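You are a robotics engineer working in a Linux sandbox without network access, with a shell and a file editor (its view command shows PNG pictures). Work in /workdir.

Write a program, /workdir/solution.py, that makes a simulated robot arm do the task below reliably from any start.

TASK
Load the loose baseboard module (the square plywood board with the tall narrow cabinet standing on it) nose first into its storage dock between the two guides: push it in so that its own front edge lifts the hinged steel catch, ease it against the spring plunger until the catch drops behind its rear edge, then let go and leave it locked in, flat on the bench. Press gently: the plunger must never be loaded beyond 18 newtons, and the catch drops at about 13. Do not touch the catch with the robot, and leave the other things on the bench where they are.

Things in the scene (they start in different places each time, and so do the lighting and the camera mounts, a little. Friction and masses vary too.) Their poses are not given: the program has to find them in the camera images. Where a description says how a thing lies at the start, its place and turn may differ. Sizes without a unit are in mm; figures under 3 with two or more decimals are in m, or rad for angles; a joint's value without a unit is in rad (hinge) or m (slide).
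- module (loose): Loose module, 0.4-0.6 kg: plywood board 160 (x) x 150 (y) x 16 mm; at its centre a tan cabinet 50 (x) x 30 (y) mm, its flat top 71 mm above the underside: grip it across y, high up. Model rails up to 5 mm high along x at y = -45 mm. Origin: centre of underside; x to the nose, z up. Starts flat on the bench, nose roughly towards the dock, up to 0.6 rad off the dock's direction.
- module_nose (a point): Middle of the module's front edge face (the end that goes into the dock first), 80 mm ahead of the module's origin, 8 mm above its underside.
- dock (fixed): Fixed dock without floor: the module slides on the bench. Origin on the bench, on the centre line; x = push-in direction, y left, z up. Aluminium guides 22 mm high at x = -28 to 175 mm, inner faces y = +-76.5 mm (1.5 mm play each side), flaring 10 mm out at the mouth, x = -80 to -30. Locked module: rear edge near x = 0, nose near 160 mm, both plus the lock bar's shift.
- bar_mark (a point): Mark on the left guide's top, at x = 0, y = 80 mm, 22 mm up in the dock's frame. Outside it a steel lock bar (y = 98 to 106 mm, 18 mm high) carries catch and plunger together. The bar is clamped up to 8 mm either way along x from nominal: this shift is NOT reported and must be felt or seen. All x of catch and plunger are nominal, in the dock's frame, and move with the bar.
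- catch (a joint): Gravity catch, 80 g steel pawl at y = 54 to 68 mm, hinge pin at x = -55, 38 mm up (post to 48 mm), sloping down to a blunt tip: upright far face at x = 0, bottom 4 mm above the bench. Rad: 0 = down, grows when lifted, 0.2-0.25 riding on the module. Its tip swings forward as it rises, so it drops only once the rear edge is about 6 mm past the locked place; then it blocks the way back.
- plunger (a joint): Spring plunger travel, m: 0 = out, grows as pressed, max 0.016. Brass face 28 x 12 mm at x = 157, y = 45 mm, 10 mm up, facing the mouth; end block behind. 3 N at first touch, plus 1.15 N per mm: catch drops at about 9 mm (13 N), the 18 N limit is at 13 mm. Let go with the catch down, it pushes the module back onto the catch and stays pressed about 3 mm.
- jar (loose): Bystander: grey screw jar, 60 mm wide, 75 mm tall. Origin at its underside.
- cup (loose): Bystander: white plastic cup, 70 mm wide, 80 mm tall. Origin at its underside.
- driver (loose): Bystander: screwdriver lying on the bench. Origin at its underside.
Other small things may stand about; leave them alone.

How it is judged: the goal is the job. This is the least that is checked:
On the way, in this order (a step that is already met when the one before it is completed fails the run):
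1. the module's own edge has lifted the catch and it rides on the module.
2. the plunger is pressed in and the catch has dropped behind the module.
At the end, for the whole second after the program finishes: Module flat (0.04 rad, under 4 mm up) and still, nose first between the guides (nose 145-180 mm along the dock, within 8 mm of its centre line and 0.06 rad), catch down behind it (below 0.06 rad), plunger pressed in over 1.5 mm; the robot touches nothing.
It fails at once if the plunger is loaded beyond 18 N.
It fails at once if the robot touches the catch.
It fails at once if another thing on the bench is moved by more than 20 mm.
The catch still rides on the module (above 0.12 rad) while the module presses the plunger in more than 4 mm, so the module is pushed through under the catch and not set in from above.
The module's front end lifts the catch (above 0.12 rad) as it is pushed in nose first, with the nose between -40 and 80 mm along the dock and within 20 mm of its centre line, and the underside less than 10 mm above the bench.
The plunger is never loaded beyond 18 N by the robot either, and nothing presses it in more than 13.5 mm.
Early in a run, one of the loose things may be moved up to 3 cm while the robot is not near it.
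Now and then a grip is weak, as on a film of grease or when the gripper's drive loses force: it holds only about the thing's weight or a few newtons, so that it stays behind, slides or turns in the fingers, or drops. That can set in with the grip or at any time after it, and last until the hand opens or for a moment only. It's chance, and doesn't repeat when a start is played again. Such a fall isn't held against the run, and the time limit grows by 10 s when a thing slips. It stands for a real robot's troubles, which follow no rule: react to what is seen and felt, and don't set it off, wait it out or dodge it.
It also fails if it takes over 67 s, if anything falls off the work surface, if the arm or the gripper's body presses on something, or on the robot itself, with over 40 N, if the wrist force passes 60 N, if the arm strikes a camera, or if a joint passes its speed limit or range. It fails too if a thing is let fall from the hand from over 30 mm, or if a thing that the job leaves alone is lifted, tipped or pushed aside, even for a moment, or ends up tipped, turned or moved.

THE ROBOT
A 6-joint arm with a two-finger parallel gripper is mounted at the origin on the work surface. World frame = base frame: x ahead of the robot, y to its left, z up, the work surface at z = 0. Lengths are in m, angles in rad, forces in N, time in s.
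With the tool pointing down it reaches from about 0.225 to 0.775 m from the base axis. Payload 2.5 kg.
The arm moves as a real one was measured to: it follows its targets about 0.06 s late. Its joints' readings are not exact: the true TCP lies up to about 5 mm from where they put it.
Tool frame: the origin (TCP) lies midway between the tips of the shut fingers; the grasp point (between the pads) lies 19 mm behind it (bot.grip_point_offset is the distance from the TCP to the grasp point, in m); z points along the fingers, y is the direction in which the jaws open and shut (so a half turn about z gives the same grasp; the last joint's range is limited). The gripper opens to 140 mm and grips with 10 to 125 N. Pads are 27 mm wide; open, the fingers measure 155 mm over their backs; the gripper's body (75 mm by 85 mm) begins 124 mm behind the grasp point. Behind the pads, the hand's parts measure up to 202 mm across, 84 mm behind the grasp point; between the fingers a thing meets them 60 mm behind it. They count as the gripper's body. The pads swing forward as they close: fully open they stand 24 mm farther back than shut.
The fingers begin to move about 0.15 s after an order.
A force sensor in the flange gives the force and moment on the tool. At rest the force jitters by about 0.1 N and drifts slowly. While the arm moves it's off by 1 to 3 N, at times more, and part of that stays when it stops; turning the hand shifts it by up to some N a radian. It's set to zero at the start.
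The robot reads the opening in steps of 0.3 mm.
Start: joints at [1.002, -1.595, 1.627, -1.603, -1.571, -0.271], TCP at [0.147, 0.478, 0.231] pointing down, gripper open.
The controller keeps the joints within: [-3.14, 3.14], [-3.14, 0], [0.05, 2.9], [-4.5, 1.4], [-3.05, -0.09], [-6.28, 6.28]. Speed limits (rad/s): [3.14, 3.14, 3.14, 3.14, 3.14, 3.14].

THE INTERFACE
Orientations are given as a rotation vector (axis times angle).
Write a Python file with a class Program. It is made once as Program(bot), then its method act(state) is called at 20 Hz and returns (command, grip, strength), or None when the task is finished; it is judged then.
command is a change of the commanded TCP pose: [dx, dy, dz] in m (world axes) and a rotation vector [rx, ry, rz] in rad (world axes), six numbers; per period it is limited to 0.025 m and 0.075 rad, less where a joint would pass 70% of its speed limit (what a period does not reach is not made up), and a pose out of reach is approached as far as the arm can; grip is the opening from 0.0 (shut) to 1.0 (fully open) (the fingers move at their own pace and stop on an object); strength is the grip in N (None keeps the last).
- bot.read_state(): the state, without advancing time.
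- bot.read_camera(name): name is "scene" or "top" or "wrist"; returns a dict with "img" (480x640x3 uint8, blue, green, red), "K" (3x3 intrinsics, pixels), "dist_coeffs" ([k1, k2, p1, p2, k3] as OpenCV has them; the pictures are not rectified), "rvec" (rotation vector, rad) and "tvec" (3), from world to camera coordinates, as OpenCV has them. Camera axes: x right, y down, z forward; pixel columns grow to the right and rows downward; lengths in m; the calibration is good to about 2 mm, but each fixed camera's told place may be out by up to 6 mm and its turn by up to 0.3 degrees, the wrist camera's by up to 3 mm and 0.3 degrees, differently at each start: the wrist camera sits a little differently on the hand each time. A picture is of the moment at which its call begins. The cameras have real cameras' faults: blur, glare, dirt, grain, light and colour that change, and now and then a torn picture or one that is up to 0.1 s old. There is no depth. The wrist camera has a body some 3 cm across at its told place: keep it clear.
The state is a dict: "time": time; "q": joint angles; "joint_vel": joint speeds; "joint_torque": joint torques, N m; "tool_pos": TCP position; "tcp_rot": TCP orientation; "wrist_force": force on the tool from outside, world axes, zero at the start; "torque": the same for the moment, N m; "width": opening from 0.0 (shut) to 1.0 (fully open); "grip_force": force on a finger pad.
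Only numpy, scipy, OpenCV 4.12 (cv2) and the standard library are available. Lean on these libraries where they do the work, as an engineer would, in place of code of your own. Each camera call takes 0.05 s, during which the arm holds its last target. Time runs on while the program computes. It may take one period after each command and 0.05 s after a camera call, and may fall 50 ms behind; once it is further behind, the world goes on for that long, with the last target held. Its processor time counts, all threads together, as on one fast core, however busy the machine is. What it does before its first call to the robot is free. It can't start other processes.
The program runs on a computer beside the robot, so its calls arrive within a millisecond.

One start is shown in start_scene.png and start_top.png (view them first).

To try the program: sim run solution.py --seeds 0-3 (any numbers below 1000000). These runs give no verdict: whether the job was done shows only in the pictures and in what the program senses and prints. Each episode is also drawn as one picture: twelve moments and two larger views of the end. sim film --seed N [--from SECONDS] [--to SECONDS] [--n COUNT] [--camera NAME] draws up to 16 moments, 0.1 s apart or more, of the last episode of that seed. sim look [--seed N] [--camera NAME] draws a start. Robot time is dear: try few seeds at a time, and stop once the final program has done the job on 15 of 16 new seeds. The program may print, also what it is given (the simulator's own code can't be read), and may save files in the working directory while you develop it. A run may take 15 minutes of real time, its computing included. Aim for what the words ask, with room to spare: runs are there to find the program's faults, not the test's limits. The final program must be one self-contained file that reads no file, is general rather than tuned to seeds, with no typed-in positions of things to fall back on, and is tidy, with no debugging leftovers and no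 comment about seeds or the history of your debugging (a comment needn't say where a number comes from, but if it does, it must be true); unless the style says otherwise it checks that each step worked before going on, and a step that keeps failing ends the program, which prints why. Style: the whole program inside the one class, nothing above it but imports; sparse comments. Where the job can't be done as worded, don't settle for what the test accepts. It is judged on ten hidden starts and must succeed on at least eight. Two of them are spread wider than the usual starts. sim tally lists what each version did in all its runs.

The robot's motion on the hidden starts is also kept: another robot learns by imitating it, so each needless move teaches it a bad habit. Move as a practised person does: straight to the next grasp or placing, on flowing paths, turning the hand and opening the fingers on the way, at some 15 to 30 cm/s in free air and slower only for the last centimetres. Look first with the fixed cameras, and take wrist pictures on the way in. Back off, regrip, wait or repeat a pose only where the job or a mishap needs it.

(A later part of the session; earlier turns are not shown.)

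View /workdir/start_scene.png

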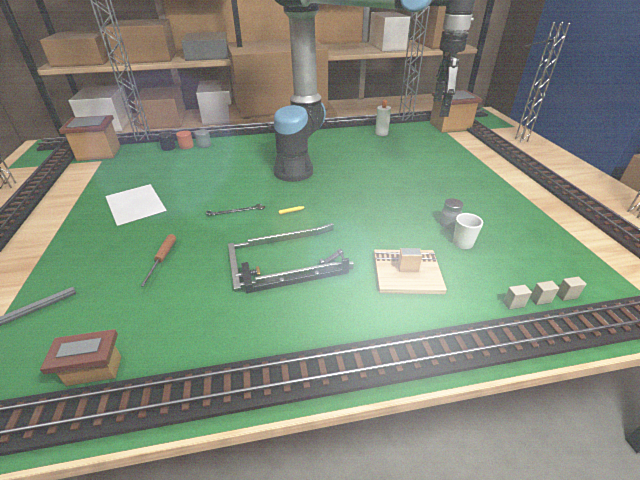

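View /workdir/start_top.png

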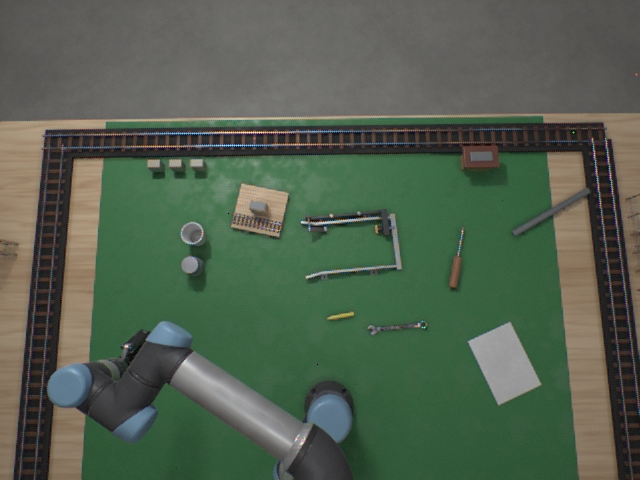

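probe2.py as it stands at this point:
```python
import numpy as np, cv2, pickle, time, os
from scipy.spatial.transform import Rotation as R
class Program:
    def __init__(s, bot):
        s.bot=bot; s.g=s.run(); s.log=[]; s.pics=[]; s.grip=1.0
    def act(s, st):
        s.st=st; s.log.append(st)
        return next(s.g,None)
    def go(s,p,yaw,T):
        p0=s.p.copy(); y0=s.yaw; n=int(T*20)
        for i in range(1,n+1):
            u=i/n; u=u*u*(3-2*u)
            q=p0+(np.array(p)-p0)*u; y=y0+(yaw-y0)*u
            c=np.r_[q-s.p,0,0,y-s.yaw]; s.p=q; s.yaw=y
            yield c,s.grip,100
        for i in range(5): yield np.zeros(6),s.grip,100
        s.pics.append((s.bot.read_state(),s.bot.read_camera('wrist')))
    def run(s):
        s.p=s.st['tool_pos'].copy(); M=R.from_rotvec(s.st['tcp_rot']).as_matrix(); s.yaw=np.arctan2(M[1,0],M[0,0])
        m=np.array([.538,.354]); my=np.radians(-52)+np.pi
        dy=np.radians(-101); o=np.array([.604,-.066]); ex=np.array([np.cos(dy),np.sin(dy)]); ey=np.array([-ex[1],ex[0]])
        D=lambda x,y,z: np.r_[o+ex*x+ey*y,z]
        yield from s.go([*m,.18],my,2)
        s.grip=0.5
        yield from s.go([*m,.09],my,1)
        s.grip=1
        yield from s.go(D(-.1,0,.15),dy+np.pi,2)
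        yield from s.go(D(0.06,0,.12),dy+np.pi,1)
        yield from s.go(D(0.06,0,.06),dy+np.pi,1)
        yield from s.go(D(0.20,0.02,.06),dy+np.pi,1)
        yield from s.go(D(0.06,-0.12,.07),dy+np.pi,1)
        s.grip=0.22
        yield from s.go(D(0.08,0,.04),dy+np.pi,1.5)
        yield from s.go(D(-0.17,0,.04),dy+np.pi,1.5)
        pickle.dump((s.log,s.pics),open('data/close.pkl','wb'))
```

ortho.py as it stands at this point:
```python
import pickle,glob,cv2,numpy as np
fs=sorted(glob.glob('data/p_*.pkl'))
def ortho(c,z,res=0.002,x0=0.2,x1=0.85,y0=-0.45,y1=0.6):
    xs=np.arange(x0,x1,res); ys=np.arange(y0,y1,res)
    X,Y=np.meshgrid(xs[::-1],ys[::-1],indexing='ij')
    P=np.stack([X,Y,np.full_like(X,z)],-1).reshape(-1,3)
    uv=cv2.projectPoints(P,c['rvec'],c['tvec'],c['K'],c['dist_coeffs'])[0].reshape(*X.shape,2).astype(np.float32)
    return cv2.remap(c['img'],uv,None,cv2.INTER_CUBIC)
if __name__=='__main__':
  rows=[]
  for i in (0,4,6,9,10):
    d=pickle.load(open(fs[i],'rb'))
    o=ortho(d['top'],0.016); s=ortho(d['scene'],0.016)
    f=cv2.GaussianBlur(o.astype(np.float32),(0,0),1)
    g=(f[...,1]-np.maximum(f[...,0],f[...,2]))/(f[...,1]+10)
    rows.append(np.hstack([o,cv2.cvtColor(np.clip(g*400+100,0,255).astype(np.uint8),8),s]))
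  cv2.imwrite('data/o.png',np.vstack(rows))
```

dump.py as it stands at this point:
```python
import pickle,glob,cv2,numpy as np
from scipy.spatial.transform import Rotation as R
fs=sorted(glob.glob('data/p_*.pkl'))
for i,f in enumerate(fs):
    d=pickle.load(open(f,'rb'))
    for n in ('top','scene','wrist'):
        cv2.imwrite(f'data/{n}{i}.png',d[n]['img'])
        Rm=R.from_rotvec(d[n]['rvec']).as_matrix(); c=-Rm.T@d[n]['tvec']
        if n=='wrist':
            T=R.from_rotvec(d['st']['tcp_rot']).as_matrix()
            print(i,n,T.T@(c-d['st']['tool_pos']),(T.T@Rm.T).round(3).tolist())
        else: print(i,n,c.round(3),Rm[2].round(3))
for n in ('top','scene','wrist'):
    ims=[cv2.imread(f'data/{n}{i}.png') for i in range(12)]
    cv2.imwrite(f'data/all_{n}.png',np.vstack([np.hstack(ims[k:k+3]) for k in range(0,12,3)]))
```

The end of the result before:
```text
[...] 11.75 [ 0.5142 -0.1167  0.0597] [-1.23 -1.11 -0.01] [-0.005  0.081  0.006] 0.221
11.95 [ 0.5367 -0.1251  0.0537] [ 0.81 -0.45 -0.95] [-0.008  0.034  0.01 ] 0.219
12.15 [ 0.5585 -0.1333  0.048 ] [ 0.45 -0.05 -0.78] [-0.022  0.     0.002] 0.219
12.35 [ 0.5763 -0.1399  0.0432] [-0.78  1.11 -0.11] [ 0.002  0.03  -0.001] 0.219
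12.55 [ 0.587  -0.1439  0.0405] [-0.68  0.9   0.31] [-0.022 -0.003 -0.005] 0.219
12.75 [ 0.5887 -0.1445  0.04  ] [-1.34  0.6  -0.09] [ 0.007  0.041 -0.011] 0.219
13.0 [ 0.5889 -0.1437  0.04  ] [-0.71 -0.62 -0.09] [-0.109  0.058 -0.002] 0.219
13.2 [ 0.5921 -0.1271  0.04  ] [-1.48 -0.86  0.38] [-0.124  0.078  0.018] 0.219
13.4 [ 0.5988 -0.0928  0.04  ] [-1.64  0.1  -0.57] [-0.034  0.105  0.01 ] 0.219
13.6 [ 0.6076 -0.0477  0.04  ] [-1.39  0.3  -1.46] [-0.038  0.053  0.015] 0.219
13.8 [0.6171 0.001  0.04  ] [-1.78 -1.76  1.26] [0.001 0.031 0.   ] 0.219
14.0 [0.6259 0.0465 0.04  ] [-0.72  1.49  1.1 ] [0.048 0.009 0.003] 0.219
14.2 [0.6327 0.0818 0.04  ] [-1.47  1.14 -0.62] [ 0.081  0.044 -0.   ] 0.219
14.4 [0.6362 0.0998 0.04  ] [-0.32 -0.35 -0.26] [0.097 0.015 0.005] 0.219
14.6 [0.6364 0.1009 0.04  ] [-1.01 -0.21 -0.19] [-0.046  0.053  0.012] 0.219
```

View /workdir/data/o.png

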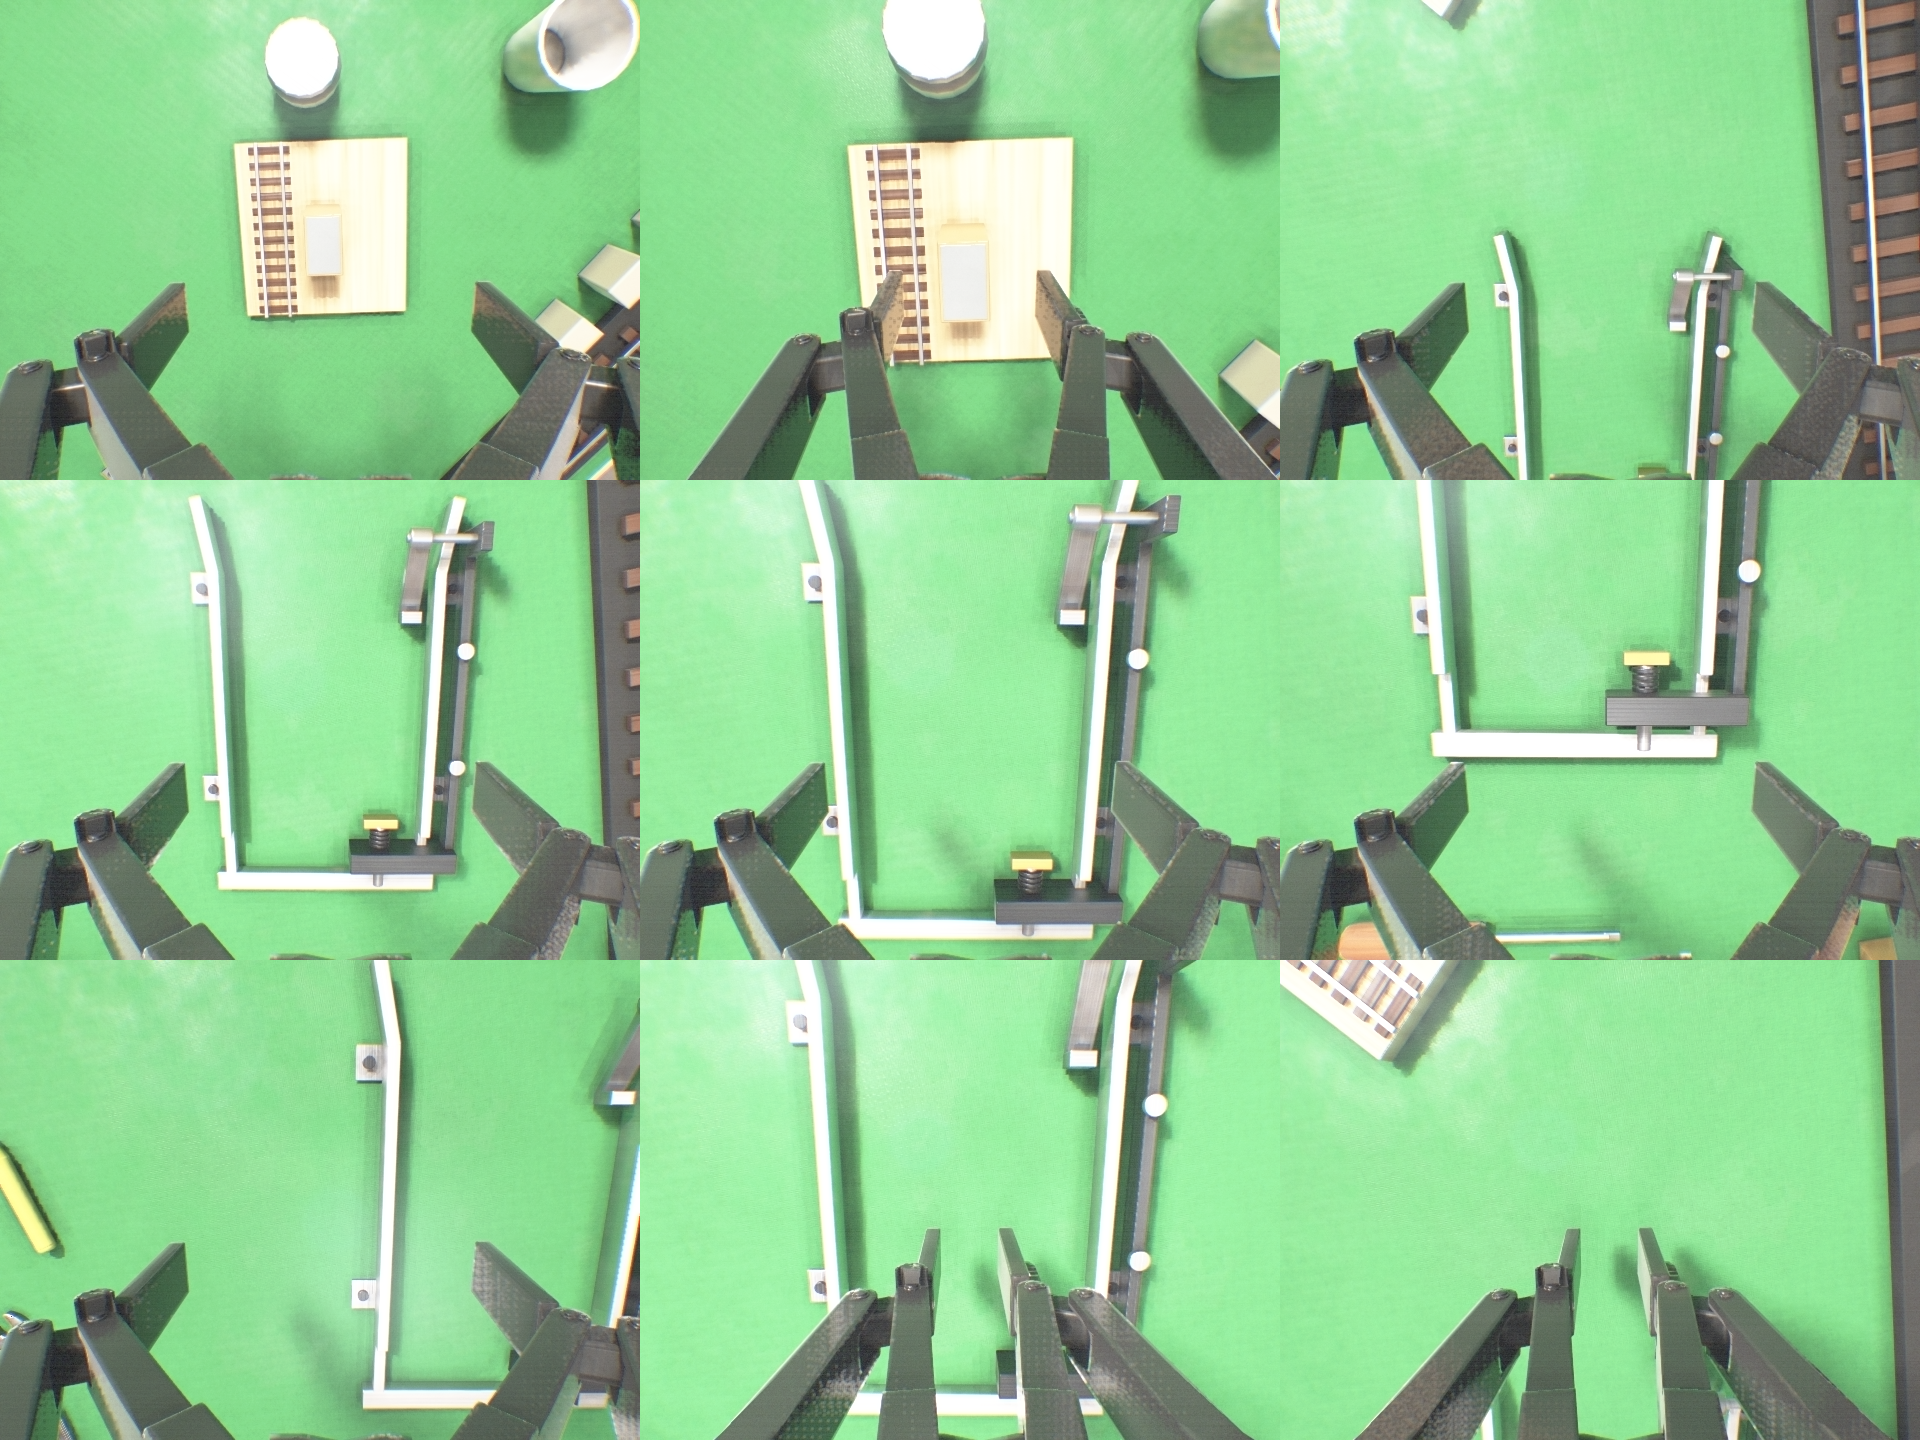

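```bash
cd /workdir; cat > meas.py <<'E'
import pickle,cv2,numpy as np
l,p=pickle.load(open('data/close.pkl','rb'))
def orth(c,pose,z,x0,x1,y0,y1,res,grid=True):
    xs=np.arange(x0,x1,res); ys=np.arange(y1,y0,-res)
    X,Y=np.meshgrid(xs,ys); co,si=np.cos(pose[2]),np.sin(pose[2])
    P=np.stack([pose[0]+co*X-si*Y,pose[1]+si*X+co*Y,np.full_like(X,z)],-1).reshape(-1,3)
    uv=cv2.projectPoints(P,c['rvec'],c['tvec'],c['K'],c['dist_coeffs'])[0].reshape(*X.shape,2).astype(np.float32)
    im=cv2.remap(c['img'],uv,None,cv2.INTER_CUBIC)
    if grid:
      for x in np.arange(np.ceil(x0/.02)*.02,x1,.02):
        u=int(round((x-x0)/res)); im[::4,min(u,im.shape[1]-1)]=(0,0,255); cv2.putText(im,'%d'%round(x*1000),(u+2,12),0,.4,(255,0,0))
      for y in np.arange(np.ceil(y0/.02)*.02,y1,.02):
        v=int(round((y1-y)/res)); im[min(v,im.shape[0]-1),::4]=(0,0,255); cv2.putText(im,'%d'%round(y*1000),(2,v-2),0,.4,(255,0,0))
    return im
if __name__=='__main__':
  pose=(.6035,-.066,np.radians(-101))
  cv2.imwrite('data/o.png',np.vstack([orth(p[i][1],pose,.022,-.1,.25,-.12,.12,.00025) for i in (3,4)]))
E
python3 meas.py
```

View /workdir/data/o.png

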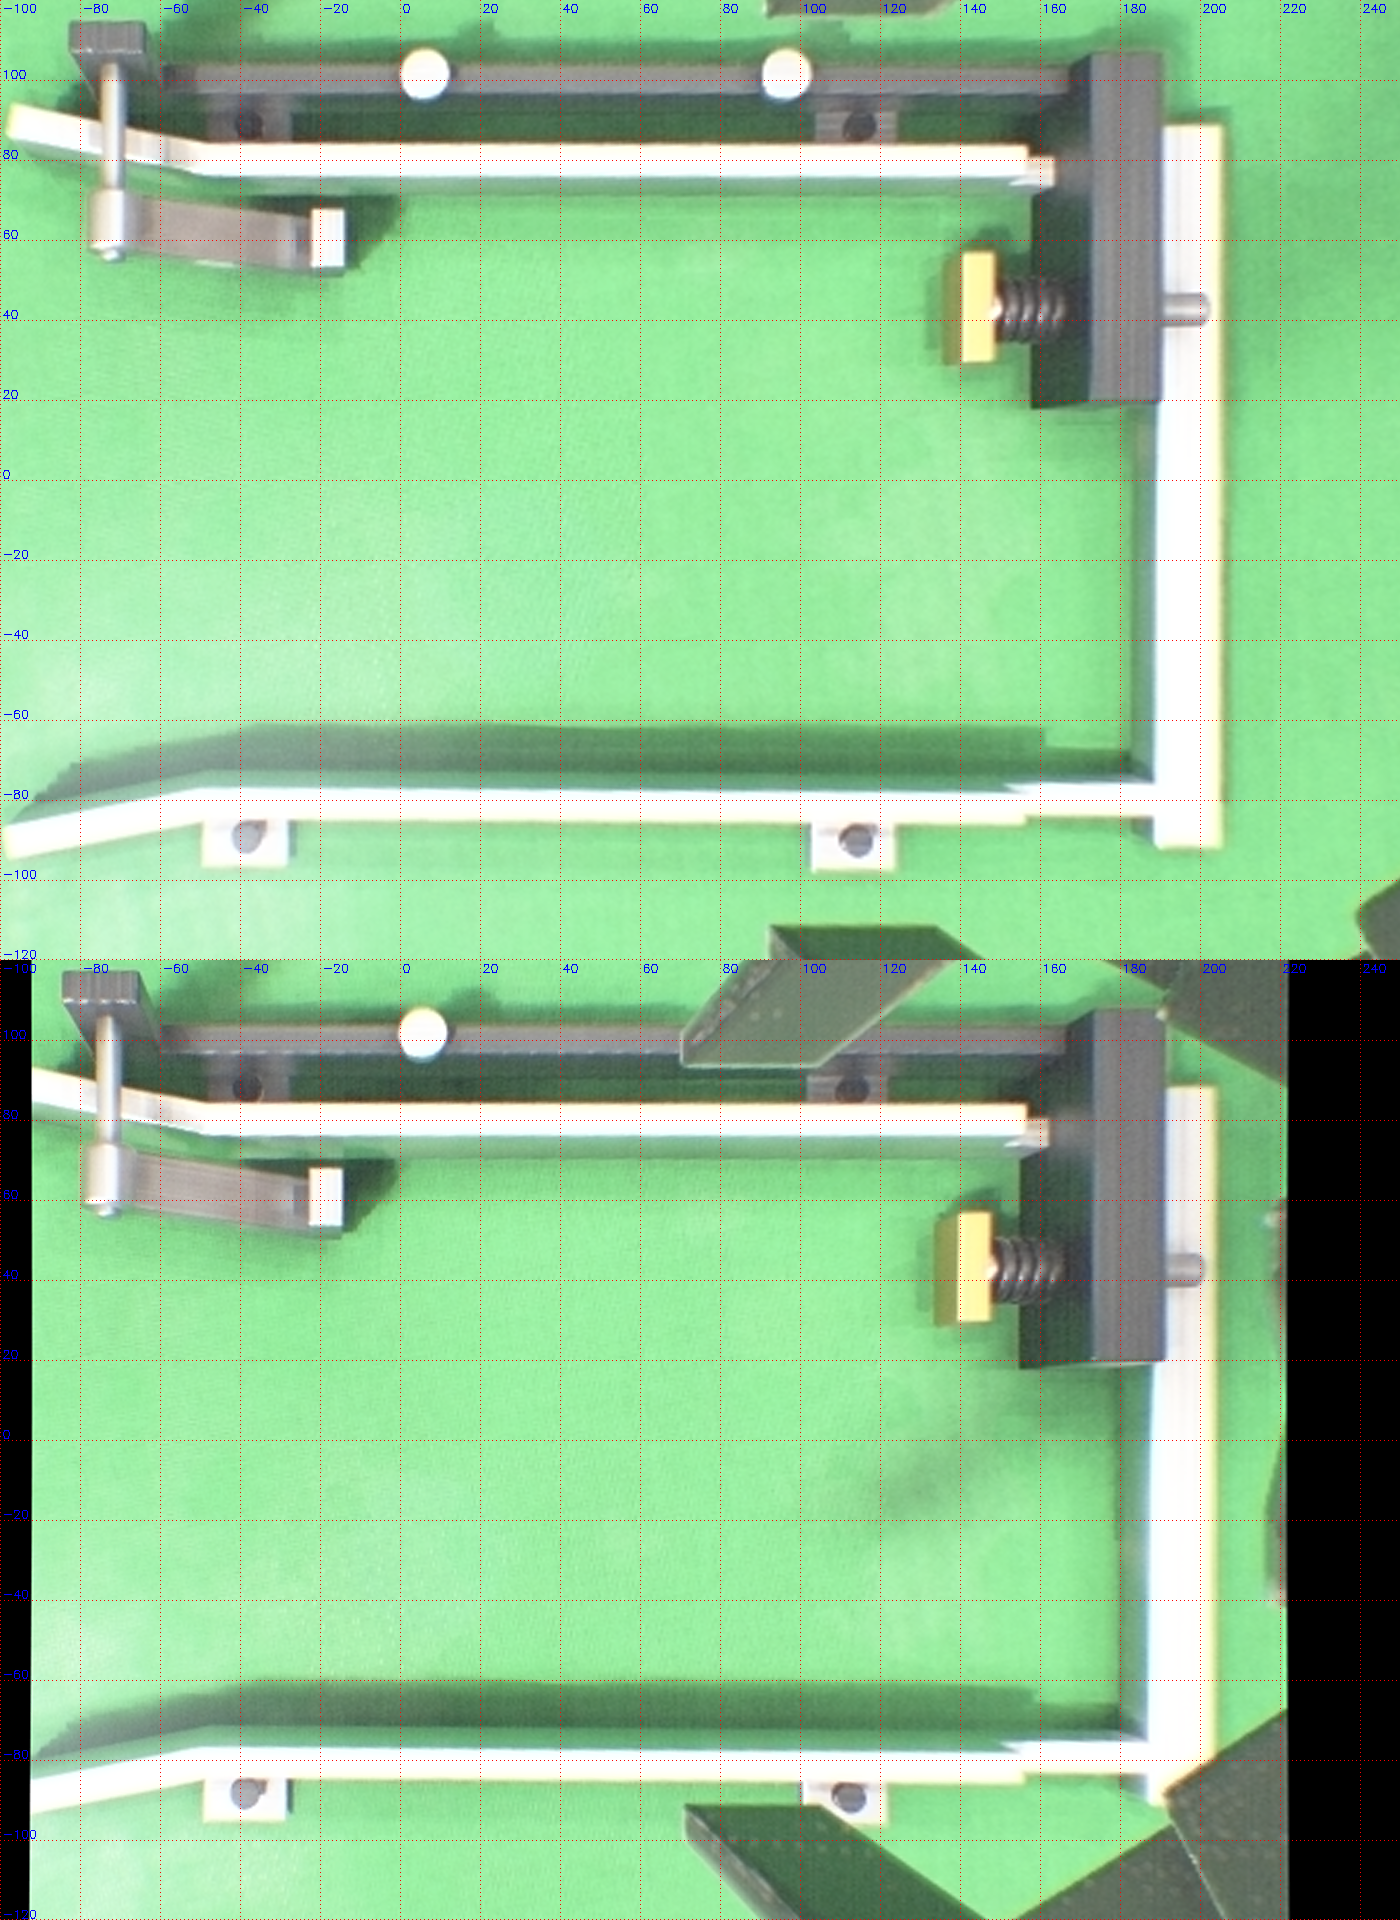

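```bash
cd /workdir; cat > vis.py <<'E'
import cv2
import numpy as np
from scipy.ndimage import gaussian_filter1d
from scipy.optimize import least_squares


class Program:
    def __init__(self, bot):
        cv2.setNumThreads(1)
        self.bot = bot

    # Planar poses are (x, y, yaw).

    @staticmethod
    def place(pose, points):
        c, s = np.cos(pose[2]), np.sin(pose[2])
        return np.asarray(points, float) @ np.array([[c, s], [-s, c]]) + pose[:2]

    def compose(self, a, b):
        return np.r_[self.place(a, b[:2]), a[2] + b[2]]

    def relative(self, a, b):
        return np.r_[self.place((0, 0, -a[2]), np.subtract(b[:2], a[:2])), self.wrap(b[2] - a[2])]

    @staticmethod
    def wrap(angle):
        return (angle + np.pi) % (2 * np.pi) - np.pi

    def look(self, name):
        view = self.bot.read_camera(name)
        view["R"] = cv2.Rodrigues(np.asarray(view["rvec"], float))[0]
        view["eye"] = -view["R"].T @ view["tvec"]
        view["rows"] = 262 if name == "wrist" else 478
        return view

    def rectify(self, view, pose, z, corner, step, size):
        """The plane at height z on a grid in the frame of pose, and which cells the camera sees."""
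        origin = self.place(pose, corner)
        c, s = np.cos(pose[2]), np.sin(pose[2])
        plane = np.array([[c * step[0], -s * step[1], origin[0]], [s * step[0], c * step[1], origin[1]], [0, 0, z]])
        rays = view["R"] @ plane + np.outer(view["tvec"], [0, 0, 1])
        u, v = cv2.initUndistortRectifyMap(view["K"], view["dist_coeffs"], None, np.linalg.inv(rays), size, cv2.CV_32FC1)
        image = cv2.remap(view["img"], u, v, cv2.INTER_LINEAR, borderMode=cv2.BORDER_REPLICATE)
        return image.astype(np.float32), (u > 1) & (u < 638) & (v > 1) & (v < view["rows"])

    @staticmethod
    def greenness(image):
        b, g, r = cv2.split(cv2.GaussianBlur(image, (0, 0), 0.8))
        return (g - np.maximum(r, b)) / (g + 10)

    def match(self, view, frame, box, boxes, extent, yaws, z):
        """Best place, within box in the given frame, of a shape made of rectangles that are not mat."""
        res = 0.005
        n = int(np.ceil(np.hypot(*extent) / res))
        size = tuple(int((box[i + 2] - box[i]) / res) + 2 * n + 1 for i in (0, 1))
        image, seen = self.rectify(view, frame, z, np.array(box[:2]) - n * res, (res / 2, res / 2), (2 * size[0], 2 * size[1]))
        green = self.greenness(image)
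        solid = 1 - np.clip(green / max(np.percentile(green[seen], 70), 0.03), 0, 1)
        solid = cv2.pyrDown(np.where(seen, solid, 0).astype(np.float32))
        best = (-1, None)
        for yaw in yaws:
            shape = np.zeros((4 * n + 2, 4 * n + 2), np.float32)
            for x0, y0, x1, y1 in boxes:
                corners = self.place((0, 0, yaw), [(x0, y0), (x1, y0), (x1, y1), (x0, y1)])
                cv2.fillConvexPoly(shape, np.int32((corners / res + n) * 32), 1, shift=4)
            shape = cv2.pyrDown(shape)
            shape -= cv2.GaussianBlur(shape, (0, 0), 3)
            score = cv2.matchTemplate(solid, shape / np.square(shape).sum(), cv2.TM_CCORR)
            _, peak, _, cell = cv2.minMaxLoc(score)
            if peak > best[0]:
                best = (peak, self.compose(frame, np.r_[np.array(box[:2]) + np.array(cell) * res, yaw]))
        return best

    def edge(self, view, pose, start, end, z, reach, piece, colour):
        """Where the picture darkens to the right of the line start-end: rows of point, normal, offset, contrast."""
        start, along = np.array(start), np.subtract(end, start)
        length = np.hypot(*along)
        along /= length
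        frame = self.compose(pose, np.r_[start, np.arctan2(along[1], along[0])])
        step = np.linalg.norm(view["eye"] - np.r_[frame[:2], z]) / view["K"][0, 0] / 2
        count, half = max(1, round(length / piece)), int(reach / step) + 3
        gap = length / count / 8
        image, seen = self.rectify(view, frame, z, (gap / 2, half * step), (gap, -step), (count * 8, 2 * half + 1))
        profile = (image @ np.float32(colour)).reshape(-1, count, 8).mean(2)
        fall = -gaussian_filter1d(profile, 1.5, axis=0, order=1, mode="nearest")
        i, j = fall[1:-1].argmax(0) + 1, np.arange(count)
        low, top, high = fall[i - 1, j], fall[i, j], fall[i + 1, j]
        offset = (i - half + 0.5 * (low - high) / np.minimum(low - 2 * top + high, -1e-6)) * step
        good = seen.reshape(-1, count, 8).all((0, 2)) & (top > 1.0) & (top >= np.maximum(low, high))
        points = start + np.outer((j + 0.5) * length / count, along)
        return np.c_[points, np.tile((along[1], -along[0]), (count, 1)), offset, top][good]

    def fit(self, pose, rows, tolerance):
        """The pose that best explains the edge offsets, and which of them agree with it."""
        x, y, nx, ny, offset, _ = rows.T
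        design = np.vstack([np.c_[nx, ny, x * ny - y * nx], np.diag([0.02, 0.02, 0.004])])
        wanted = np.r_[offset, 0, 0, 0]
        shift = np.zeros(3)
        for loss in ("soft_l1", "cauchy"):
            shift = least_squares(lambda p: (design @ p - wanted) / tolerance, shift, lambda p: design / tolerance,
                                  loss=loss, x_scale=(0.001, 0.001, 0.01), ftol=1e-3).x
        return self.compose(pose, shift), np.abs(design @ shift - wanted)[:-3] < 2 * tolerance

    def fit_module(self, view, pose, reaches, tolerance):
        corners = np.array([(-0.08, -0.075), (0.08, -0.075), (0.08, 0.075), (-0.08, 0.075)])
        for reach in reaches:
            eye = self.relative(pose, np.r_[view["eye"][:2], 0])[:2]
            rows = []
            for a, b in zip(corners, np.roll(corners, -1, 0)):
                middle = (a + b) / 2
                z = 0.0 if (eye - middle) @ middle > 0 else 0.016
                rows.append(self.edge(view, pose, 0.96 * a + 0.04 * b, 0.04 * a + 0.96 * b, z, reach, 0.012, (0, -0.6, 1)))
            rows = np.vstack(rows)
            pose, agree = self.fit(pose, rows, tolerance)
        ends, sides = (np.count_nonzero(rows[agree, i]) for i in (2, 3))
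        return pose, (ends, sides, len(rows))

    def fit_dock(self, view, pose):
        for reach in (0.009, 0.004):
            rows = []
            for a, b, z, half in [((-0.005, 0.0805), (0.125, 0.0805), 0.022, 0.004), ((-0.005, -0.0805), (0.125, -0.0805), 0.022, 0.004),
                                  ((-0.078, -0.0901), (-0.034, -0.0813), 0.022, 0.004), ((0.223, -0.07), (0.223, 0.01), 0.012, 0.008)]:
                side = np.array([b[1] - a[1], a[0] - b[0]])
                side *= half / np.hypot(*side)
                rows += [self.edge(view, pose, a + side, b + side, z, reach, 0.015, (0, 0, 1)),
                         self.edge(view, pose, b - side, a - side, z, reach, 0.015, (0, 0, 1))]
            rows = np.vstack(rows)
            pose, agree = self.fit(pose, rows, 0.001)
        return pose, (agree.sum(), len(rows))

    DOCK = [(-0.08, -0.093, -0.05, -0.083), (-0.05, -0.086, 0.215, -0.076), (-0.08, 0.083, -0.05, 0.095),
            (-0.05, 0.076, 0.215, 0.086), (-0.06, 0.086, 0.2, 0.106), (-0.06, 0.054, 0.0, 0.068),
            (0.215, -0.093, 0.231, 0.093), (0.185, 0.02, 0.204, 0.106), (0.157, 0.031, 0.185, 0.059)]

    def find_dock(self, view):
        shape = np.array(self.DOCK) - (0.075, 0, 0.075, 0)
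        score, pose = self.match(view, np.zeros(3), (0.2, -0.5, 0.78, 0.5), shape, (0.175, 0.125), np.arange(-3.14, 3.14, 0.105), 0.015)
        score, pose = self.match(view, pose, (-0.015, -0.015, 0.016, 0.016), shape, (0.175, 0.125), np.linspace(-0.08, 0.08, 9), 0.015)
        pose, q = self.fit_dock(view, self.compose(pose, (-0.075, 0, 0)))
        return pose, score, q

    def find_module(self, view, frame, box, yaws):
        score, pose = self.match(view, frame, box, [(-0.08, -0.075, 0.08, 0.075)], (0.105, 0.1), yaws, 0.012)
        pose, q = self.fit_module(view, pose, (0.012, 0.005), 0.001)
        return pose, score, q
E
cat > t1.py <<'E'
import pickle,glob,time,cv2,numpy as np
from vis import Program
np.set_printoptions(precision=4,suppress=True,linewidth=200)
class B:
    def read_camera(s,n): return dict(s.d[n])
b=B(); P=Program(b); tiles=[]
for i,f in enumerate(sorted(glob.glob('data/p_*.pkl'))):
    b.d=pickle.load(open(f,'rb')); out=[]
    for n in ('top','scene'):
        v=P.look(n); t=time.time()
        d,sc,q=P.find_dock(v); t1=time.time()
        m,sm,qm=P.find_module(v,d,(-0.6,-0.3,-0.12,0.3),np.arange(-.75,.8,.075)); t2=time.time()
        print(i,n,d,round(sc,2),q,m,round(sm,2),qm,P.relative(d,m),round(t1-t,2),round(t2-t1,2))
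        im,_=P.rectify(v,d,.022,(-.11,.13),(.001,-.001),(360,260)); im=im.astype(np.uint8)
        for y in (76.5,84.5,-76.5,-84.5): im[int(130-y+.5),::5]=(0,0,255)
        im[::5,30]=(0,0,255); im[::5,285]=(0,0,255)
        jm,_=P.rectify(v,m,.016,(-.12,.13),(.001,-.001),(240,260)); jm=jm.astype(np.uint8)
        cv2.rectangle(jm,(40,55),(200,205),(0,0,255),1)
        out+=[im,jm]
    tiles.append(np.hstack(out))
cv2.imwrite('data/o.png',cv2.resize(np.hstack([np.vstack(tiles[:6]),np.vstack(tiles[6:])]),None,fx=.83,fy=.83,interpolation=cv2.INTER_AREA))
E
python3 t1.py
```

View /workdir/data/o.png

```text
0 top [ 0.6126 -0.0376 -1.7621] 1.05 (np.int64(52), 52) [ 0.5413  0.3496 -2.4485] 1.38 (np.int64(11), np.int64(14), 42) [-0.3665 -0.1436 -0.6864] 0.32 0.04
0 scene [ 0.5984 -0.0389 -1.7577] 0.75 (np.int64(47), 52) [ 0.5282  0.3588 -2.4435] 1.16 (np.int64(11), np.int64(11), 35) [-0.3777 -0.1429 -0.6858] 0.23 0.04
1 top [ 0.5358 -0.1065 -1.3888] 1.03 (np.int64(52), 52) [ 0.5227  0.1938 -1.698 ] 1.7 (np.int64(17), np.int64(23), 46) [-0.2977  0.0415 -0.3093] 0.18 0.04
1 scene [ 0.5475 -0.1165 -1.3878] 0.81 (np.int64(50), 52) [ 0.5148  0.1858 -1.6888] 1.14 (np.int64(12), np.int64(15), 42) [-0.3032  0.0228 -0.301 ] 0.17 0.04
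2 top [ 0.5596 -0.1129 -1.5293] 1.02 (np.int64(51), 52) [ 0.4773  0.3102 -1.8216] 1.38 (np.int64(22), np.int64(24), 46) [-0.4262 -0.0647 -0.2923] 0.19 0.04
2 scene [ 0.5623 -0.1068 -1.542 ] 0.89 (np.int64(51), 52) [ 0.478   0.3128 -1.8288] 1.38 (np.int64(22), np.int64(19), 46) [-0.4218 -0.0721 -0.2868] 0.18 0.04
3 top [ 0.5776  0.0127 -1.7321] 0.93 (np.int64(49), 52) [ 0.4696  0.2669 -1.6803] 1.62 (np.int64(19), np.int64(22), 46) [-0.2336 -0.1474  0.0518] 0.19 0.04
3 scene [ 0.5718  0.0164 -1.7307] 0.85 (np.int64(51), 52) [ 0.4599  0.2694 -1.6774] 1.21 (np.int64(22), np.int64(19), 46) [-0.232  -0.1507  0.0534] 0.17 0.03
4 top [ 0.5225 -0.0477 -1.7406] 1.06 (np.int64(49), 52) [ 0.4818  0.3658 -1.2218] 1.73 (np.int64(22), np.int64(23), 46) [-0.4007 -0.11    0.5188] 0.17 0.03
4 scene [ 0.518  -0.0511 -1.7788] 0.61 (np.int64(23), 47) [ 0.4728  0.3701 -1.2049] 1.32 (np.int64(19), np.int64(14), 45) [-0.4028 -0.1313  0.5739] 0.15 0.03
5 top [ 0.464   0.0242 -1.6578] 1.04 (np.int64(52), 52) [ 0.4019  0.2991 -1.0185] 1.58 (np.int64(22), np.int64(24), 46) [-0.2684 -0.0857  0.6393] 0.17 0.04
5 scene [ 0.4647  0.0212 -1.6533] 0.78 (np.int64(50), 52) [ 0.3964  0.2965 -1.0123] 1.33 (np.int64(16), np.int64(13), 44) [-0.2688 -0.0908  0.641 ] 0.17 0.04
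6 top [ 0.4659 -0.0864 -1.6139] 0.99 (np.int64(50), 52) [ 0.5142  0.1477 -1.8289] 1.72 (np.int64(21), np.int64(23), 46) [-0.2359  0.0381 -0.2149] 0.21 0.04
6 scene [ 0.4668 -0.0832 -1.6145] 0.69 (np.int64(30), 52) [ 0.5152  0.1502 -1.8269] 1.25 (np.int64(22), np.int64(19), 43) [-0.2353  0.0382 -0.2125] 0.15 0.03
7 top [ 0.5661 -0.0203 -1.6792] 1.05 (np.int64(52), 52) [ 0.5671  0.3514 -1.5002] 1.61 (np.int64(21), np.int64(20), 46) [-0.3697 -0.0392  0.179 ] 0.17 0.03
7 scene [ 0.5635 -0.016  -1.6787] 0.81 (np.int64(52), 52) [ 0.5626  0.3568 -1.4894] 1.12 (np.int64(20), np.int64(20), 46) [-0.3705 -0.041   0.1893] 0.14 0.03
8 top [ 0.4454 -0.0544 -1.4576] 1.07 (np.int64(51), 52) [ 0.4888  0.1789 -1.7077] 1.69 (np.int64(18), np.int64(24), 46) [-0.2269  0.0694 -0.2501] 0.16 0.03
8 scene [ 0.4564 -0.0499 -1.4613] 0.76 (np.int64(31), 52) [ 0.4976  0.1783 -1.7129] 1.48 (np.int64(22), np.int64(19), 46) [-0.2224  0.0659 -0.2516] 0.19 0.04
9 top [ 0.4953 -0.1024 -1.4583] 0.98 (np.int64(43), 52) [ 0.6468  0.2151 -1.3312] 1.68 (np.int64(11), np.int64(15), 46) [-0.2985  0.1862  0.1271] 0.19 0.04
9 scene [ 0.4869 -0.1007 -1.4565] 0.88 (np.int64(49), 52) [ 0.625   0.2177 -1.3265] 1.32 (np.int64(14), np.int64(12), 46) [-0.3005  0.1735  0.1299] 0.19 0.04
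10 top [ 0.4162 -0.0628 -1.751 ] 0.75 (np.int64(47), 52) [ 0.4069  0.334  -1.2653] 1.5 (np.int64(22), np.int64(24), 46) [-0.3887 -0.0803  0.4857] 0.19 0.04
10 scene [ 0.4222 -0.0682 -1.7484] 0.73 (np.int64(27), 52) [ 0.4098  0.33   -1.2646] 1.29 (np.int64(19), np.int64(21), 44) [-0.3897 -0.0826  0.4838] 0.19 0.04
11 top [ 0.5371 -0.1634 -1.7078] 1.03 (np.int64(52), 52) [ 0.5367  0.176  -1.3404] 1.76 (np.int64(19), np.int64(24), 46) [-0.3362 -0.0467  0.3674] 0.2 0.03
11 scene [ 0.5419 -0.1582 -1.7092] 0.83 (np.int64(50), 52) [ 0.5366  0.1809 -1.3335] 1.47 (np.int64(17), np.int64(24), 46) [-0.3352 -0.0521  0.3757] 0.17 0.04
```

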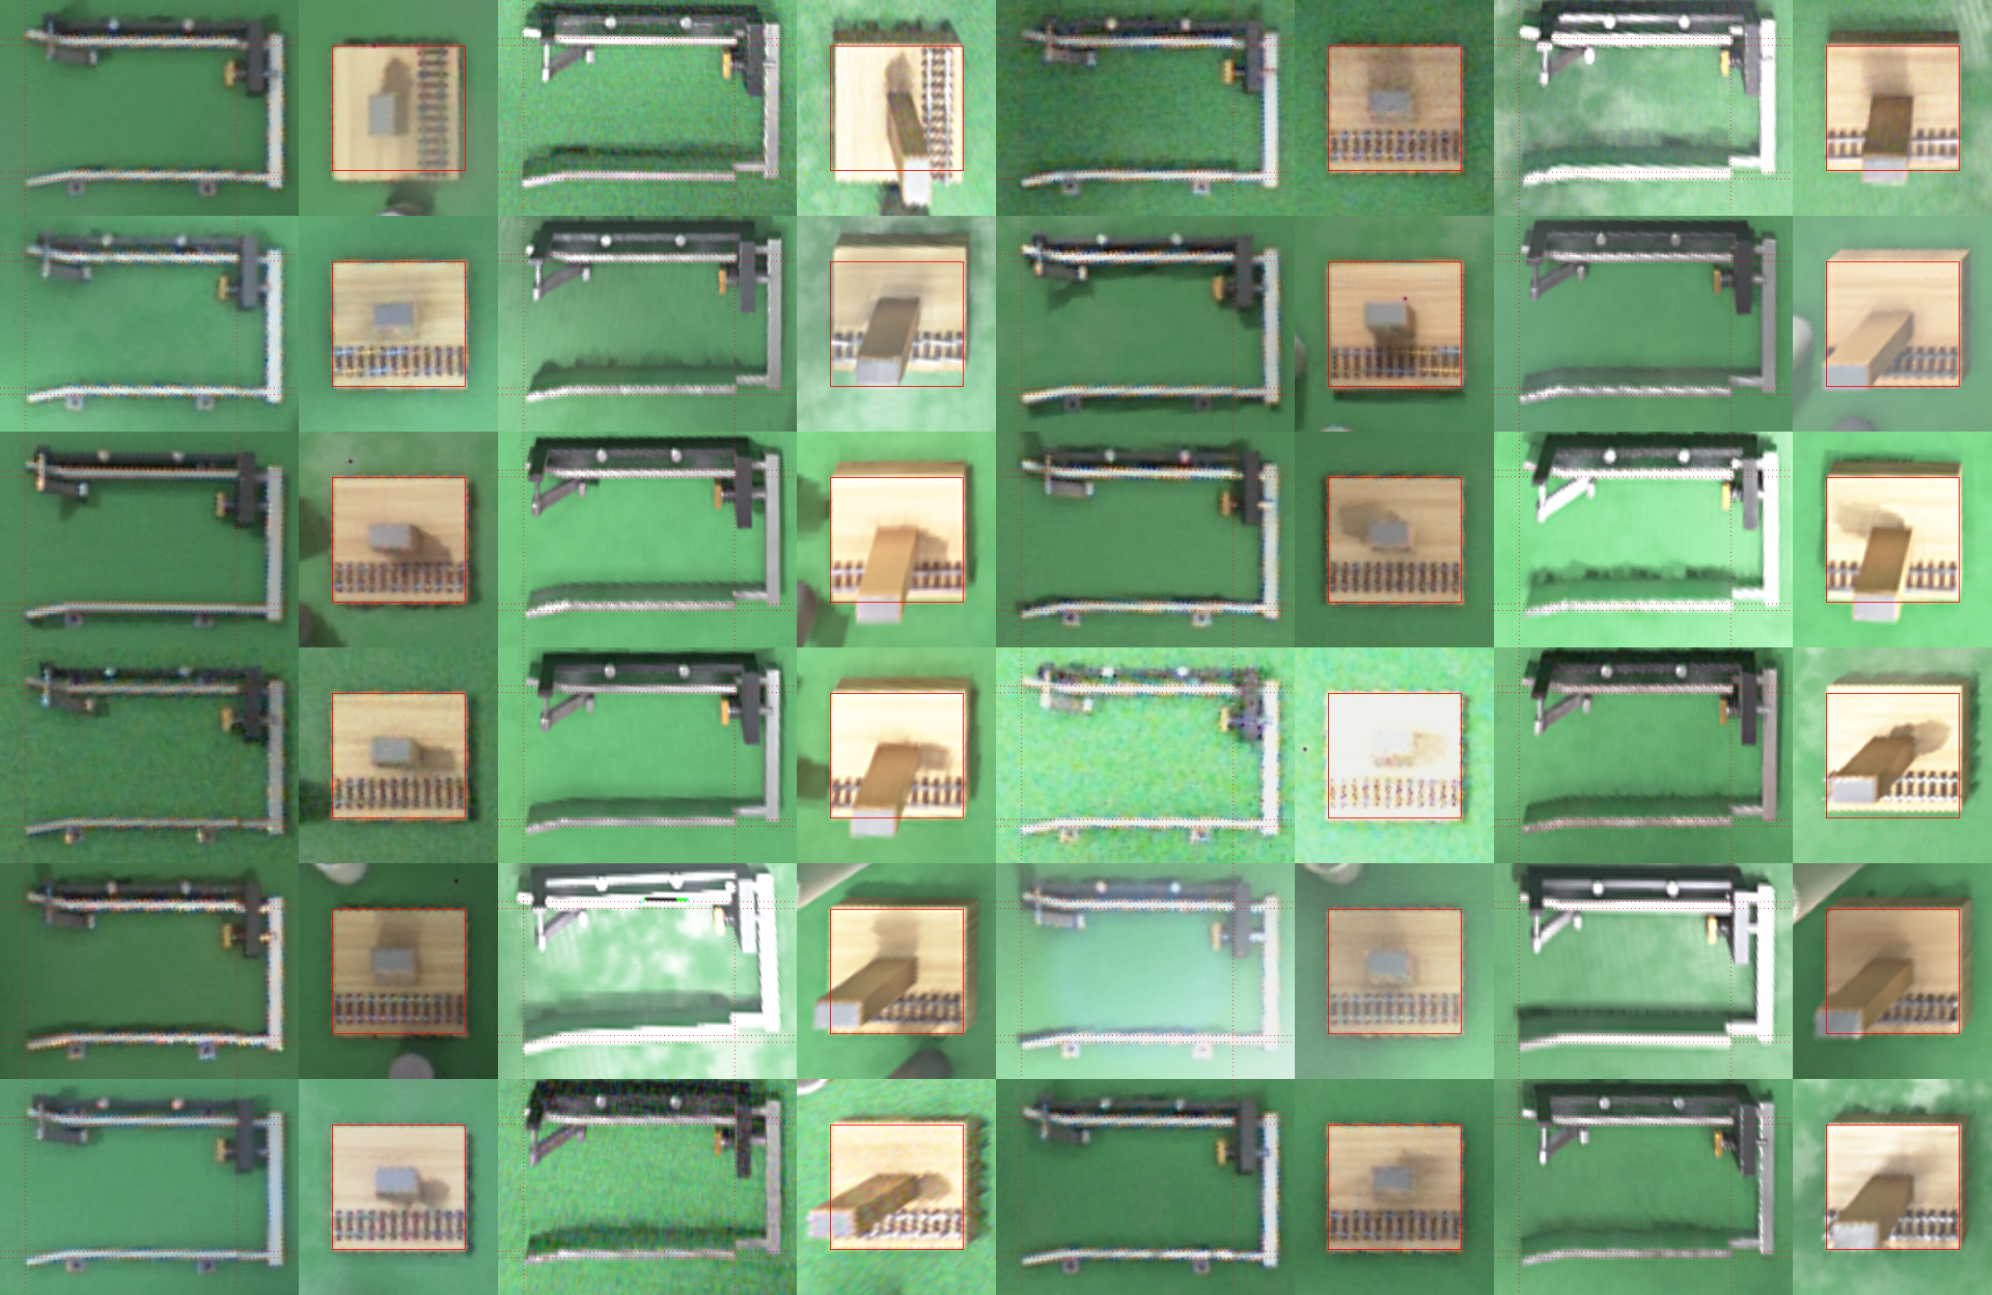

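```bash
cd /workdir; cat > v1.py <<'E'
import cv2
import numpy as np
from scipy.interpolate import BPoly
from scipy.ndimage import gaussian_filter1d
from scipy.optimize import least_squares
from scipy.spatial.transform import Rotation
E
sed -n '5,$p' vis.py >> v1.py
cat >> v1.py <<'E'

    def act(self, state):
        self.state = state
        if not hasattr(self, 'job'):
            self.job = self.run()
        return next(self.job, None)

    def tool(self, state):
        m = Rotation.from_rotvec(state["tcp_rot"]).as_matrix()
        return np.r_[state["tool_pos"][:2], np.arctan2(m[1, 0], m[0, 0]), state["tool_pos"][2]]

    def step(self, target):
        d = np.array(target) - self.cmd
        d[2] = self.wrap(d[2])
        self.cmd = self.cmd + d
        return np.array([d[0], d[1], d[3], 0, 0, d[2]]), self.grip, 100

    def timed(self, path, speed, accel=0.6):
        ds = np.linalg.norm(np.diff(path, axis=0) * (1, 1, 0.15, 1), axis=1) + 1e-9
        s = np.r_[0, np.cumsum(ds)]
        v2 = np.square(speed * np.ones(len(s))); v2[[0, -1]] = 0
        v = np.sqrt((v2 + 2 * accel * np.abs(s[:, None] - s)).min(1))
        t = np.r_[0, np.cumsum(2 * ds / (v[1:] + v[:-1]))]
        ticks = np.arange(0.05, t[-1] + 0.05, 0.05)
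        return np.column_stack([np.interp(ticks, t, c) for c in path.T])

    def curve(self, *points):
        return BPoly(np.array(points)[:, None], [0, 1])(np.linspace(0, 1, 120))

    def run(self):
        self.cmd = self.tool(self.state); self.grip = 0.45
        top = self.look('top'); self.look('scene')
        dock, _, _ = self.find_dock(top)
        m, _, _ = self.find_module(top, dock, (-0.6, -0.3, -0.12, 0.3), np.arange(-.75, .8, .075))
        def tex(p):
            im = self.rectify(top, p, .018, (-.07, -.057), (.002, .002), (70, 12))[0][..., 2].mean(0)
            return np.abs(np.diff(im)).mean()
        m = max((p for p in (m + (0, 0, k * np.pi / 2) for k in (-1, 0, 1)) if abs(self.relative(dock, p)[2]) < 1.4), key=tex)
        m, _ = self.fit_module(top, m, (.012, .005), .001)
        rel = self.relative(m, dock); print('top', dock, m)
        g = np.r_[m[:2], self.cmd[2] + self.wrap(m[2] + np.pi - self.cmd[2]), 0.036]
        mid = 0.55 * self.cmd + 0.45 * g; mid[3] = self.cmd[3]
        path = self.curve(self.cmd, mid, g + (0, 0, 0, .17), g + (0, 0, 0, .09), g)
        ticks = self.timed(path, np.interp(path[:, 3], (.04, .09, .16), (.07, .13, .28)))
        off = np.zeros(4); want = np.zeros(4); marks = [.19, .16, .125, .095]; m0 = m.copy()
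        for p in ticks:
            if marks and p[3] < marks[0]:
                marks.pop(0)
                v = self.look('wrist')
                if len(marks) in (3, 2): self.look('top')
                n, q = self.fit_module(v, m, (.02, .008, .003), .0006); print('wrist', p[3], n, q)
                if q[0] > 6 and q[1] > 8: m = n; want[:3] = m - m0
            off += .3 * (want - off)
            yield self.step(p + off)
        self.grip = 0
        yield self.step(self.cmd)
        self.look('scene'); self.look('top')
        for i in range(10): yield self.step(self.cmd)
        v = self.look('wrist'); m, q = self.fit_module(v, m, (.008, .003), .0006)
        hold = self.relative(m, self.tool(self.state)[:3]); print('held', m, q, hold, self.state['width'], self.state['grip_force'])
        dock = np.r_[m0[:2] + want[:2] + (dock - m0)[:2], dock[2] + want[2]]
        self.dock, self.hold = dock, hold
        a = self.relative(dock, m); b = np.array([-.175, 0, 0])
        pl = self.curve(a, a + (.02, 0, 0), b - (.05, 0, 0), b)
        pl = np.vstack([pl, np.linspace(b, (.055, 0, 0), 100)[1:]])
        z0 = self.cmd[3]
        z = z0 + np.r_[np.interp(np.arange(120), (0, 15), (0, .005)), np.interp(pl[120:, 0], (-.16, -.08), (.005, .0005))]
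        W = lambda p: self.compose(self.compose(dock, p), hold)
        path = np.c_[[W(p) for p in pl], z]
        ticks = self.timed(path, np.r_[np.full(120, .2), np.interp(pl[120:, 0], (-.17, -.15, -.1, -.05, .03, .055), (.12, .06, .06, .1, .1, .03))])
        ex = np.array([np.cos(dock[2]), np.sin(dock[2]), 0]); F = []
        for i, p in enumerate(ticks):
            if i % 6 == 5: self.look('wrist')
            F.append(self.state['wrist_force'])
            if len(F) > 6 and np.linalg.norm(F[-1] - F[-6]) > 20: print('abort'); return
            yield self.step(p)
        F = []; e4 = np.r_[ex, 0]
        for i in range(90):
            F.append(-self.state['wrist_force'] @ ex)
            if i > 10 and np.mean(F[-2:]) - np.mean(F[3:10]) > 15: break
            if i % 2 == 0: self.look('wrist')
            yield self.step(self.cmd + e4 * .0006)
        for i in range(6): yield self.step(self.cmd)
        self.look('wrist')
        for i in range(9): yield self.step(self.cmd - e4 * .0008)
        self.look('wrist')
        self.grip = .4
        for i in range(8): yield self.step(self.cmd)
        self.look('wrist')
        for i, p in enumerate(self.timed(self.curve(self.cmd, self.cmd + (0, 0, 0, .09)), .2)):
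            if i % 4 == 3: self.look('wrist')
            yield self.step(p)
        self.look('wrist')
E
cat > wrap.txt <<'E'


import pickle as _pk, time as _t, os as _os, traceback as _tb
np.set_printoptions(precision=4, suppress=True, linewidth=200)
_Base = Program
class Program(_Base):
    def __init__(self, bot):
        self._log = []; self._pics = []
        super().__init__(bot)
    def look(self, name):
        v = super().look(name)
        self._pics.append((name, len(self._log), v, self.state, getattr(self,'dock',None), getattr(self,'hold',None)))
        return v
    def act(self, state):
        try:
            r = super().act(state)
        except Exception:
            print(_tb.format_exc()); r = None
        self._log.append((state, np.array(getattr(self,'cmd',0)), getattr(self, 'grip',0), getattr(self,'dock',None), getattr(self,'hold',None)))
        if r is None:
            f = 'runs/r_%d.pkl' % (_t.time() * 1000 % 1e8)
            print('LOG', f)
            _pk.dump((self._log, self._pics), open(f, 'wb'))
        return r
E
mkdir -p runs; cat v1.py wrap.txt > dev.py; sim run dev.py --seeds 1-3
```

```text
seed 1: stopped at 2.98 s: the force at the wrist passed 60 N (2.98 s, 0.08 s of it while the program computed)
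  peaks (forces smoothed over 0.04 s; joint_speed as a share of its limit): {'wrist_N': 70.74, 'joint_speed': 0.22}
  printed:
    top [ 0.5358 -0.1065 -1.3888] [ 0.5227  0.1938 -1.6978]
    wrist 0.18823279685270947 [ 0.5272  0.1726 -1.6995] (np.int64(11), np.int64(4), 15)
    wrist 0.1561728473575211 [ 0.5265  0.1738 -1.6996] (np.int64(11), np.int64(8), 19)
    wrist 0.1212121844331315 [ 0.5261  0.1744 -1.6975] (np.int64(11), np.int64(9), 20)
    wrist 0.09075030230923507 [ 0.5221  0.1684 -1.6956] (np.int64(10), np.int64(3), 14)
seed 2: ran (6.82 s, 0.07 s of it while the program computed)
  peaks (forces smoothed over 0.04 s; joint_speed as a share of its limit): {'wrist_N': 28.28, 'joint_speed': 0.23}
  printed:
    top [ 0.5776  0.0127 -1.7321] [ 0.4696  0.2669 -1.6805]
    wrist 0.18447684814488874 [ 0.4802  0.2666 -1.6831] (np.int64(11), np.int64(11), 22)
    wrist 0.15306438553247959 [ 0.4795  0.2669 -1.6823] (np.int64(11), np.int64(11), 23)
    wrist 0.12461770926641279 [ 0.4787  0.2674 -1.6852] (np.int64(11), np.int64(13), 24)
    wrist 0.09272385137597003 [ 0.4782  0.2679 -1.6844] (np.int64(11), np.int64(13), 24)
    held [ 0.4787  0.2684 -1.6857] (np.int64(11), np.int64(10), 21) [ 0.0004 -0.0005 -3.1401] 0.19375714285714285 98.46060614589369
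    abort
    LOG runs/r_17584300.pkl
seed 3: ran (6.92 s, 0.07 s of it while the program computed)
  peaks (forces smoothed over 0.04 s; joint_speed as a share of its limit): {'wrist_N': 28.18, 'joint_speed': 0.19}
  printed:
    top [ 0.5596 -0.1129 -1.5293] [ 0.4773  0.3102 -1.8216]
    wrist 0.18517230429590797 [ 0.4795  0.3082 -1.8264] (np.int64(11), np.int64(14), 25)
    wrist 0.1530657806909165 [ 0.5018  0.2996 -1.8287] (np.int64(11), np.int64(7), 25)
    wrist 0.12424006660411938 [ 0.4989  0.3004 -1.8253] (np.int64(11), np.int64(14), 25)
    wrist 0.09234705666011947 [ 0.4986  0.3007 -1.825 ] (np.int64(11), np.int64(13), 24)
    held [ 0.4985  0.3013 -1.8258] (np.int64(11), np.int64(10), 21) [ 0.0004  0.0003 -3.1407] 0.19375714285714285 98.13050621763978
    abort
    LOG runs/r_17581649.pkl
seed 1 drawn, picture: /workdir/pics/film_16_1.png
seed 2 drawn, picture: /workdir/pics/film_16_2.png
seed 3 drawn, picture: /workdir/pics/film_16_3.png
3 run
```

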